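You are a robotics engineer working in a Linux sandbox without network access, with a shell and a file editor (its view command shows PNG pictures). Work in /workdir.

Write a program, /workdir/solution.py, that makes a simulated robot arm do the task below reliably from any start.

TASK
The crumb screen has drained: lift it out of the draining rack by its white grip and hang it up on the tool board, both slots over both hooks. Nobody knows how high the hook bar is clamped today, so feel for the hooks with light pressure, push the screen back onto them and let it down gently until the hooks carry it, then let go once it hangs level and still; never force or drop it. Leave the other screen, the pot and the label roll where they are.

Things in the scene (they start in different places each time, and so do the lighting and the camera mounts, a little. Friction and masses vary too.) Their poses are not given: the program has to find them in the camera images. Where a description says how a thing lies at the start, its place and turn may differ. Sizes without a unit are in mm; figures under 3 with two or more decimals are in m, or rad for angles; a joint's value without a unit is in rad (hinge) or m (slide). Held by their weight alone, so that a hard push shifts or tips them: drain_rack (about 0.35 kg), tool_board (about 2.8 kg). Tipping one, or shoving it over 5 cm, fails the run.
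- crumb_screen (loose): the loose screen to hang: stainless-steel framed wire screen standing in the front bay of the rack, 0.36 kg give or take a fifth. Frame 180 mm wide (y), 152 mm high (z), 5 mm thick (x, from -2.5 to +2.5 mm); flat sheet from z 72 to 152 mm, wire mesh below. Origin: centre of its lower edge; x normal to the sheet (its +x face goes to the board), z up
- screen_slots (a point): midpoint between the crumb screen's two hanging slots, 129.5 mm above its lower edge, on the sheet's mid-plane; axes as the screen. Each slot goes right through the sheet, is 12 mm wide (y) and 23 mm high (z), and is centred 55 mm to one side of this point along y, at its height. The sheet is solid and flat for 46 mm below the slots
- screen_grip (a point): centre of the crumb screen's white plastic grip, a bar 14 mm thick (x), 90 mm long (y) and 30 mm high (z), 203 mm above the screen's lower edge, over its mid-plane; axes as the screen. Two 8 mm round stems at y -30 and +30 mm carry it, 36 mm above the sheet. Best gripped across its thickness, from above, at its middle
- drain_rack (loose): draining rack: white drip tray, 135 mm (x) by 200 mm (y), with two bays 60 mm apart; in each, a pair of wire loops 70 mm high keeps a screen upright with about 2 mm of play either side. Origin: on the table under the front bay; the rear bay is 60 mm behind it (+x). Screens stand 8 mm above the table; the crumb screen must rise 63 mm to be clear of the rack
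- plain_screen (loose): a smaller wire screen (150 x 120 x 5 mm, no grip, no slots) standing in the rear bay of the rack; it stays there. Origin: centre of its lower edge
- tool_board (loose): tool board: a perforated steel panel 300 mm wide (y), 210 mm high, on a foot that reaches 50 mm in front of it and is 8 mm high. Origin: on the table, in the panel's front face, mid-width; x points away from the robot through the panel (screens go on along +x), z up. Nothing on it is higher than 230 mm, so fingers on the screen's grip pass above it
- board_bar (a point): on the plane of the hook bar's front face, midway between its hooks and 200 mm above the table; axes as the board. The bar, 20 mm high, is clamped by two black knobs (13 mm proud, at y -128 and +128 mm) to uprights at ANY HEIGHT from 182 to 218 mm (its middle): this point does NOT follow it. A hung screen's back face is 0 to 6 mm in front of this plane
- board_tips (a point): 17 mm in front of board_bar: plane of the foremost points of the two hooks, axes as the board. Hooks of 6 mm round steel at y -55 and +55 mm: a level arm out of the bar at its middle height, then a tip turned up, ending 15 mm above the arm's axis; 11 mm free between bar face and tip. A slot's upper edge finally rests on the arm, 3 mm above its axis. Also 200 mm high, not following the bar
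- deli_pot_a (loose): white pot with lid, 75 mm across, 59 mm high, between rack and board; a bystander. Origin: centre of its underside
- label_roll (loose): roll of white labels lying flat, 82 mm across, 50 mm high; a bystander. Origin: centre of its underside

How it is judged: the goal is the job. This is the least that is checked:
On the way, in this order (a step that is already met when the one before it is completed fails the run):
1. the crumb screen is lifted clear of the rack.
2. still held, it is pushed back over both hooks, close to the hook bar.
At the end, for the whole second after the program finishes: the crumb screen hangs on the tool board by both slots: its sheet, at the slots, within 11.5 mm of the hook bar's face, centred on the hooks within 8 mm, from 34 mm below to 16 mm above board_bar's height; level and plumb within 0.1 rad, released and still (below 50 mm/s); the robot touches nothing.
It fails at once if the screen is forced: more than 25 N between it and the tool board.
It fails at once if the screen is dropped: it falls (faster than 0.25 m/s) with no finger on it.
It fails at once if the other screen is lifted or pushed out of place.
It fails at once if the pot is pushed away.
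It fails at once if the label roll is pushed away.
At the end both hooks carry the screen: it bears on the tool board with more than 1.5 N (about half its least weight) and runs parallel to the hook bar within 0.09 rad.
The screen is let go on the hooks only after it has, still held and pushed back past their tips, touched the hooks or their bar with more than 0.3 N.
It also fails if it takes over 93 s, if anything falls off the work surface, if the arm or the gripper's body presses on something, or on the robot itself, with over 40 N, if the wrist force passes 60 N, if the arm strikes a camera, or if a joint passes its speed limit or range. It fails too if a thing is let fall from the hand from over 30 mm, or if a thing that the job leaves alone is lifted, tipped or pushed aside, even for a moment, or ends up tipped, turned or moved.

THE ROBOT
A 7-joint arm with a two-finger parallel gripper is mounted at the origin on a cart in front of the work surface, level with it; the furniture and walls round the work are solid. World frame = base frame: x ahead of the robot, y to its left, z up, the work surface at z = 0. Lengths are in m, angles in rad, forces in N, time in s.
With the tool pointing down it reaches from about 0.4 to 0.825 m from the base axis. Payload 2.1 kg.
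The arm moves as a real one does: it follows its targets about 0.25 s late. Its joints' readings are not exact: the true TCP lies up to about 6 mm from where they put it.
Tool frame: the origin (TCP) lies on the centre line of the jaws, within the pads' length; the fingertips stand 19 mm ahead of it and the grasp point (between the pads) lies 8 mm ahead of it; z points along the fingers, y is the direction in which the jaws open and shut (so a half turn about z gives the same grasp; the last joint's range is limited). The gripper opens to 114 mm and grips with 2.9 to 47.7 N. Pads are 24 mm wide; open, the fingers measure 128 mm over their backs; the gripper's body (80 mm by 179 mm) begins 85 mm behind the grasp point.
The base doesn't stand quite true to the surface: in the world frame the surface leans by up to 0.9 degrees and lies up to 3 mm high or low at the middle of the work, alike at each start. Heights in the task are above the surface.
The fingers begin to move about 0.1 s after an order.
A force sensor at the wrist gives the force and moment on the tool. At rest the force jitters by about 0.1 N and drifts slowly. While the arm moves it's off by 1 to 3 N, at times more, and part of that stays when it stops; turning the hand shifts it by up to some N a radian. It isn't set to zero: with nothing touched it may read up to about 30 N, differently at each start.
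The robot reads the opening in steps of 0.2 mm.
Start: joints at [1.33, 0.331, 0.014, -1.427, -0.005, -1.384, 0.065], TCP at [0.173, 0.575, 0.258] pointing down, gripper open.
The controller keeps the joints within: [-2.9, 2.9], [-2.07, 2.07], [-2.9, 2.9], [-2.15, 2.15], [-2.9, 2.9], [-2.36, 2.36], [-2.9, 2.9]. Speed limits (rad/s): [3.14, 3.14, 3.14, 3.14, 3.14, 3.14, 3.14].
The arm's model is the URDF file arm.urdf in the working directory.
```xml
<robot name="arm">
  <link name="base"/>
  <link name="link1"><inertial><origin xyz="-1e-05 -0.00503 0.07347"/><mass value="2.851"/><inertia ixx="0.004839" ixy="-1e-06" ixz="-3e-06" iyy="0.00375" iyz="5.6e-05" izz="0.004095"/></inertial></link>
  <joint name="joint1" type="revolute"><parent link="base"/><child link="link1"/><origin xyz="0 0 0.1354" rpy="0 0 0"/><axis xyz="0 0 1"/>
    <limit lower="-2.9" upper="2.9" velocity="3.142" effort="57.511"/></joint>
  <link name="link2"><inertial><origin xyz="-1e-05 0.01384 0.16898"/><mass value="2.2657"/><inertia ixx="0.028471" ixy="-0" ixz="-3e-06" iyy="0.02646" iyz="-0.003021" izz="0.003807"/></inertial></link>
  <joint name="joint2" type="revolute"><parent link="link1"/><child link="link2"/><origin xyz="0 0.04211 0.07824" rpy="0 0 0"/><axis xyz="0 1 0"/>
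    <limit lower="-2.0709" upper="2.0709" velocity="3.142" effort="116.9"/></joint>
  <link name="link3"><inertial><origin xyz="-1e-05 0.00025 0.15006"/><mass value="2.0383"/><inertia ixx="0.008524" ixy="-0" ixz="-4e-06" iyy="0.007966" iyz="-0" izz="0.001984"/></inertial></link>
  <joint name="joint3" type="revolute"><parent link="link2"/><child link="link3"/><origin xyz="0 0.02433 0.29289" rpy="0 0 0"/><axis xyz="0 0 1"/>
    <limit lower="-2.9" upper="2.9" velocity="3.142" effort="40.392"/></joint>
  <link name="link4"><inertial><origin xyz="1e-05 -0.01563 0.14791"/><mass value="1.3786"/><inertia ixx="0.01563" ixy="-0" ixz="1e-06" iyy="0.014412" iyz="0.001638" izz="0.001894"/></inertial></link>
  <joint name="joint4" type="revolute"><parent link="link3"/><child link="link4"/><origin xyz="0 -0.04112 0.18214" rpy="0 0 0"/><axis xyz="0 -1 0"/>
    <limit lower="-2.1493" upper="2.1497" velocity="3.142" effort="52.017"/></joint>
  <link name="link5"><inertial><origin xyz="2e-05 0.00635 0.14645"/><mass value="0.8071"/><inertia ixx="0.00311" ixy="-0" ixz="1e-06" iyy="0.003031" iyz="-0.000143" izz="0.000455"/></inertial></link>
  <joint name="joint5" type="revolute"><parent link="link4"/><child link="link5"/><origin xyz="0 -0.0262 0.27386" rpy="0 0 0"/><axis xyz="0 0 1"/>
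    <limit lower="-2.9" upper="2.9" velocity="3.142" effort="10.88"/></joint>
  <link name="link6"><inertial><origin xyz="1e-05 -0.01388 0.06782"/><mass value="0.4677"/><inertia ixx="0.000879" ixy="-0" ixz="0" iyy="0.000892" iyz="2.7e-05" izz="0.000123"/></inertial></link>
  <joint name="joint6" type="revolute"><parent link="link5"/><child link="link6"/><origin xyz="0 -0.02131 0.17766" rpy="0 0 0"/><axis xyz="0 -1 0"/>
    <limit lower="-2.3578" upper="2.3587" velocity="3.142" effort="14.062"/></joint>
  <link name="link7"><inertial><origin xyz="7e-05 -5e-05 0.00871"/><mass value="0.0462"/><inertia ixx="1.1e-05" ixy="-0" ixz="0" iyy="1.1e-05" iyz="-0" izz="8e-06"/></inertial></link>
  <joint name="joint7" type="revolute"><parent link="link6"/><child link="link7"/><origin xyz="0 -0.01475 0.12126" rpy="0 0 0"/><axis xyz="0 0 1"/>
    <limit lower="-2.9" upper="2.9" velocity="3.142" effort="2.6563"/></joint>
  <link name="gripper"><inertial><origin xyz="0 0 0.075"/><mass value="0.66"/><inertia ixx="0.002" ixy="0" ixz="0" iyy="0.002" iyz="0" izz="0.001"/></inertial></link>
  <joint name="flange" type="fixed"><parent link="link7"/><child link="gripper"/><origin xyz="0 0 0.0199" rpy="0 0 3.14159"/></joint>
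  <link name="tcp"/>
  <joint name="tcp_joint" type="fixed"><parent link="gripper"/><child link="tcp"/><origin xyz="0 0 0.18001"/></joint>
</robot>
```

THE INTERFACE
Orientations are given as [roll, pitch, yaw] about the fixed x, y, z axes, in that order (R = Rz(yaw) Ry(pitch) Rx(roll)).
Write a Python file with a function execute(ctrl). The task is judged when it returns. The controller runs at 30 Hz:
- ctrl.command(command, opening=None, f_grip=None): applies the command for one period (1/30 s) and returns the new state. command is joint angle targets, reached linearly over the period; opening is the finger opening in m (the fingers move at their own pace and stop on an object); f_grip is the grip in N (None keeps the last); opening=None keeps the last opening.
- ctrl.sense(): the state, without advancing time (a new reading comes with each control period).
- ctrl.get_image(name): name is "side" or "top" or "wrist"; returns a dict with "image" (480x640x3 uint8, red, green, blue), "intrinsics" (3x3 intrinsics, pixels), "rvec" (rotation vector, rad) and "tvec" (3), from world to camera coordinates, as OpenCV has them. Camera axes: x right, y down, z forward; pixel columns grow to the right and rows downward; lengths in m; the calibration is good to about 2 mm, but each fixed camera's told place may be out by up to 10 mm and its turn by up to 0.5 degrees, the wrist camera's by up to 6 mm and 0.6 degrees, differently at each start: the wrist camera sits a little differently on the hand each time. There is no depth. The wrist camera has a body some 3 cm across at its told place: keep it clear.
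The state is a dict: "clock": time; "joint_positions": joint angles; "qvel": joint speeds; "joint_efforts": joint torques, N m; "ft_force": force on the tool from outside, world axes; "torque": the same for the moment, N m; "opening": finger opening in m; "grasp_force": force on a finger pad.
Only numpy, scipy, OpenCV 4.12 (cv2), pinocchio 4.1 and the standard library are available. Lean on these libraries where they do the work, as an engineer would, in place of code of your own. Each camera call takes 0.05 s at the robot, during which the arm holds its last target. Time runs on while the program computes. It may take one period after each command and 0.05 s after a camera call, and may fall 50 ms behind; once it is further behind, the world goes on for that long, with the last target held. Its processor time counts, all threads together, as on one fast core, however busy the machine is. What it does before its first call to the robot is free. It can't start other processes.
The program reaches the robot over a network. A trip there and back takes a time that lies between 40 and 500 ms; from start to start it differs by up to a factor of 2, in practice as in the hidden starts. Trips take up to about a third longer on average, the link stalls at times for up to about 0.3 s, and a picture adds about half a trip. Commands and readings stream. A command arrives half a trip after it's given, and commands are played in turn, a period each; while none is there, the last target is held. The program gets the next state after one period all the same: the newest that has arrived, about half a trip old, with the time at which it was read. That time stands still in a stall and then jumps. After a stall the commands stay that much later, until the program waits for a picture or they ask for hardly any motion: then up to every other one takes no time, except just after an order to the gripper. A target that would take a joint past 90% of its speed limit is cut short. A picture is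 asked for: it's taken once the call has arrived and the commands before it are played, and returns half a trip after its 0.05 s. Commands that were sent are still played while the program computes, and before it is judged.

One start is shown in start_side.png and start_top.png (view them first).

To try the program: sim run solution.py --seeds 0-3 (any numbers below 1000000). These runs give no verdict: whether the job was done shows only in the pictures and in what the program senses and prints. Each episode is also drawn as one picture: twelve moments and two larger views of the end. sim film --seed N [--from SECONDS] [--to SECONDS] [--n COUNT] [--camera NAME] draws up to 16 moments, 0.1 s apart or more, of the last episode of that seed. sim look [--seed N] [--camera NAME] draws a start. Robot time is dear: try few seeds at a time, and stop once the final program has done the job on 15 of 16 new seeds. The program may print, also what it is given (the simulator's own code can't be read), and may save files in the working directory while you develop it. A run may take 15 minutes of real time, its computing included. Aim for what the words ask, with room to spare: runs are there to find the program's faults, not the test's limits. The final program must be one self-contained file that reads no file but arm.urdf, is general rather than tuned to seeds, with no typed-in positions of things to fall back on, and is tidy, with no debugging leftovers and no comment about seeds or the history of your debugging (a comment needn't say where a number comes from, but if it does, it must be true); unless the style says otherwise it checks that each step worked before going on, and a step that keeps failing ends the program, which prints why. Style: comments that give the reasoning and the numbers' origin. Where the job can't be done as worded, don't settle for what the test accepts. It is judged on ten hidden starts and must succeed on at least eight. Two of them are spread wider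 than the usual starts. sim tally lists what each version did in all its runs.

View /workdir/start_side.png

View /workdir/start_top.png

```bash
cd /workdir; ls -la; sim --help; sim run --help; sim look --help; sim film --help; nproc; python3 -c "import cv2, pinocchio; print(cv2.__version__)"; python3 -c "import matplotlib"
```

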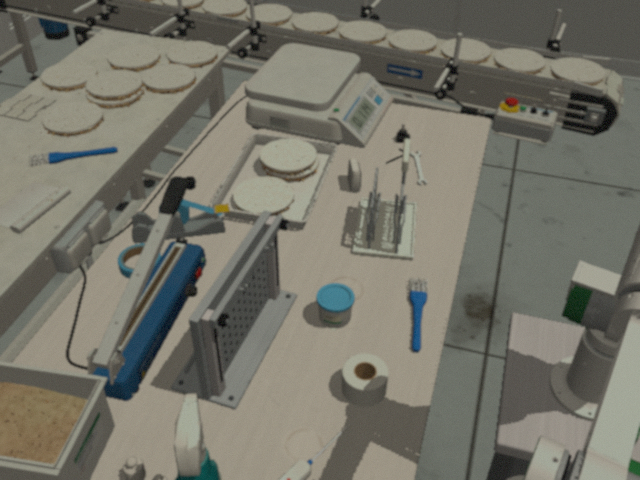

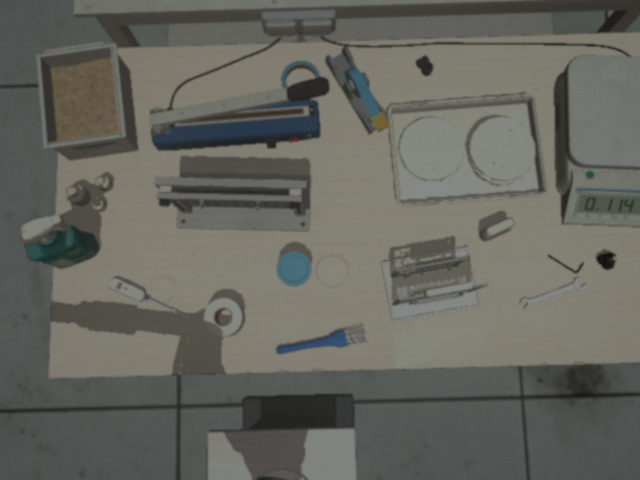

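```text
total 852
drwxr-xr-x  3 agent agent   4096 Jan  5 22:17 .
drwxr-xr-x 23 root  root    4096 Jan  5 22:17 ..
-rw-r--r--  1 agent agent   3466 Jan  1  1970 arm.urdf
drwxr-xr-x  2 agent agent   4096 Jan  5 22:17 pics
-rw-r--r--  1 agent agent 486900 Jan  1  1970 start_side.png
-rw-r--r--  1 agent agent 366499 Jan  1  1970 start_top.png
usage: sim [-h] {run,look,film,tally} ...

positional arguments:
  {run,look,film,tally}

options:
  -h, --help            show this help message and exit
usage: sim run [-h] [--seeds SEEDS] [--film] program

positional arguments:
  program

options:
  -h, --help     show this help message and exit
  --seeds SEEDS
  --film
usage: sim look [-h] [--seed SEED] [--camera CAMERA]

options:
  -h, --help       show this help message and exit
  --seed SEED
  --camera CAMERA
usage: sim film [-h] [--seed SEED] [--from START] [--to STOP] [--n N]
                [--camera CAMERA]

options:
  -h, --help       show this help message and exit
  --seed SEED
  --from START
  --to STOP
  --n N
  --camera CAMERA
4
4.12.0
Traceback (most recent call last):
  File "<string>", line 1, in <module>
    import matplotlib
ModuleNotFoundError: No module named 'matplotlib'
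```

```bash
cd /workdir; for s in 1 2 3 4 5 6; do sim look --seed $s --camera top; done; sim look --seed 1 --camera wrist; ls pics; sim tally
```

```text
picture: /workdir/pics/look_1.png
picture: /workdir/pics/look_2.png
picture: /workdir/pics/look_3.png
picture: /workdir/pics/look_4.png
picture: /workdir/pics/look_5.png
picture: /workdir/pics/look_6.png
picture: /workdir/pics/look_7.png
look_1.png
look_2.png
look_3.png
look_4.png
look_5.png
look_6.png
look_7.png
no runs yet
```

```bash
cd /workdir; python3 -c "
import cv2,numpy as np
I=[cv2.imread(f'pics/look_{i}.png') for i in range(1,8)]
print([i.shape for i in I])
cv2.imwrite('m.png',np.vstack([np.hstack(I[0:2]),np.hstack(I[2:4]),np.hstack(I[4:6])]))"
```

View /workdir/m.png

View /workdir/pics/look_7.png

```text
[(480, 640, 3), (480, 640, 3), (480, 640, 3), (480, 640, 3), (480, 640, 3), (480, 640, 3), (480, 640, 3)]
```

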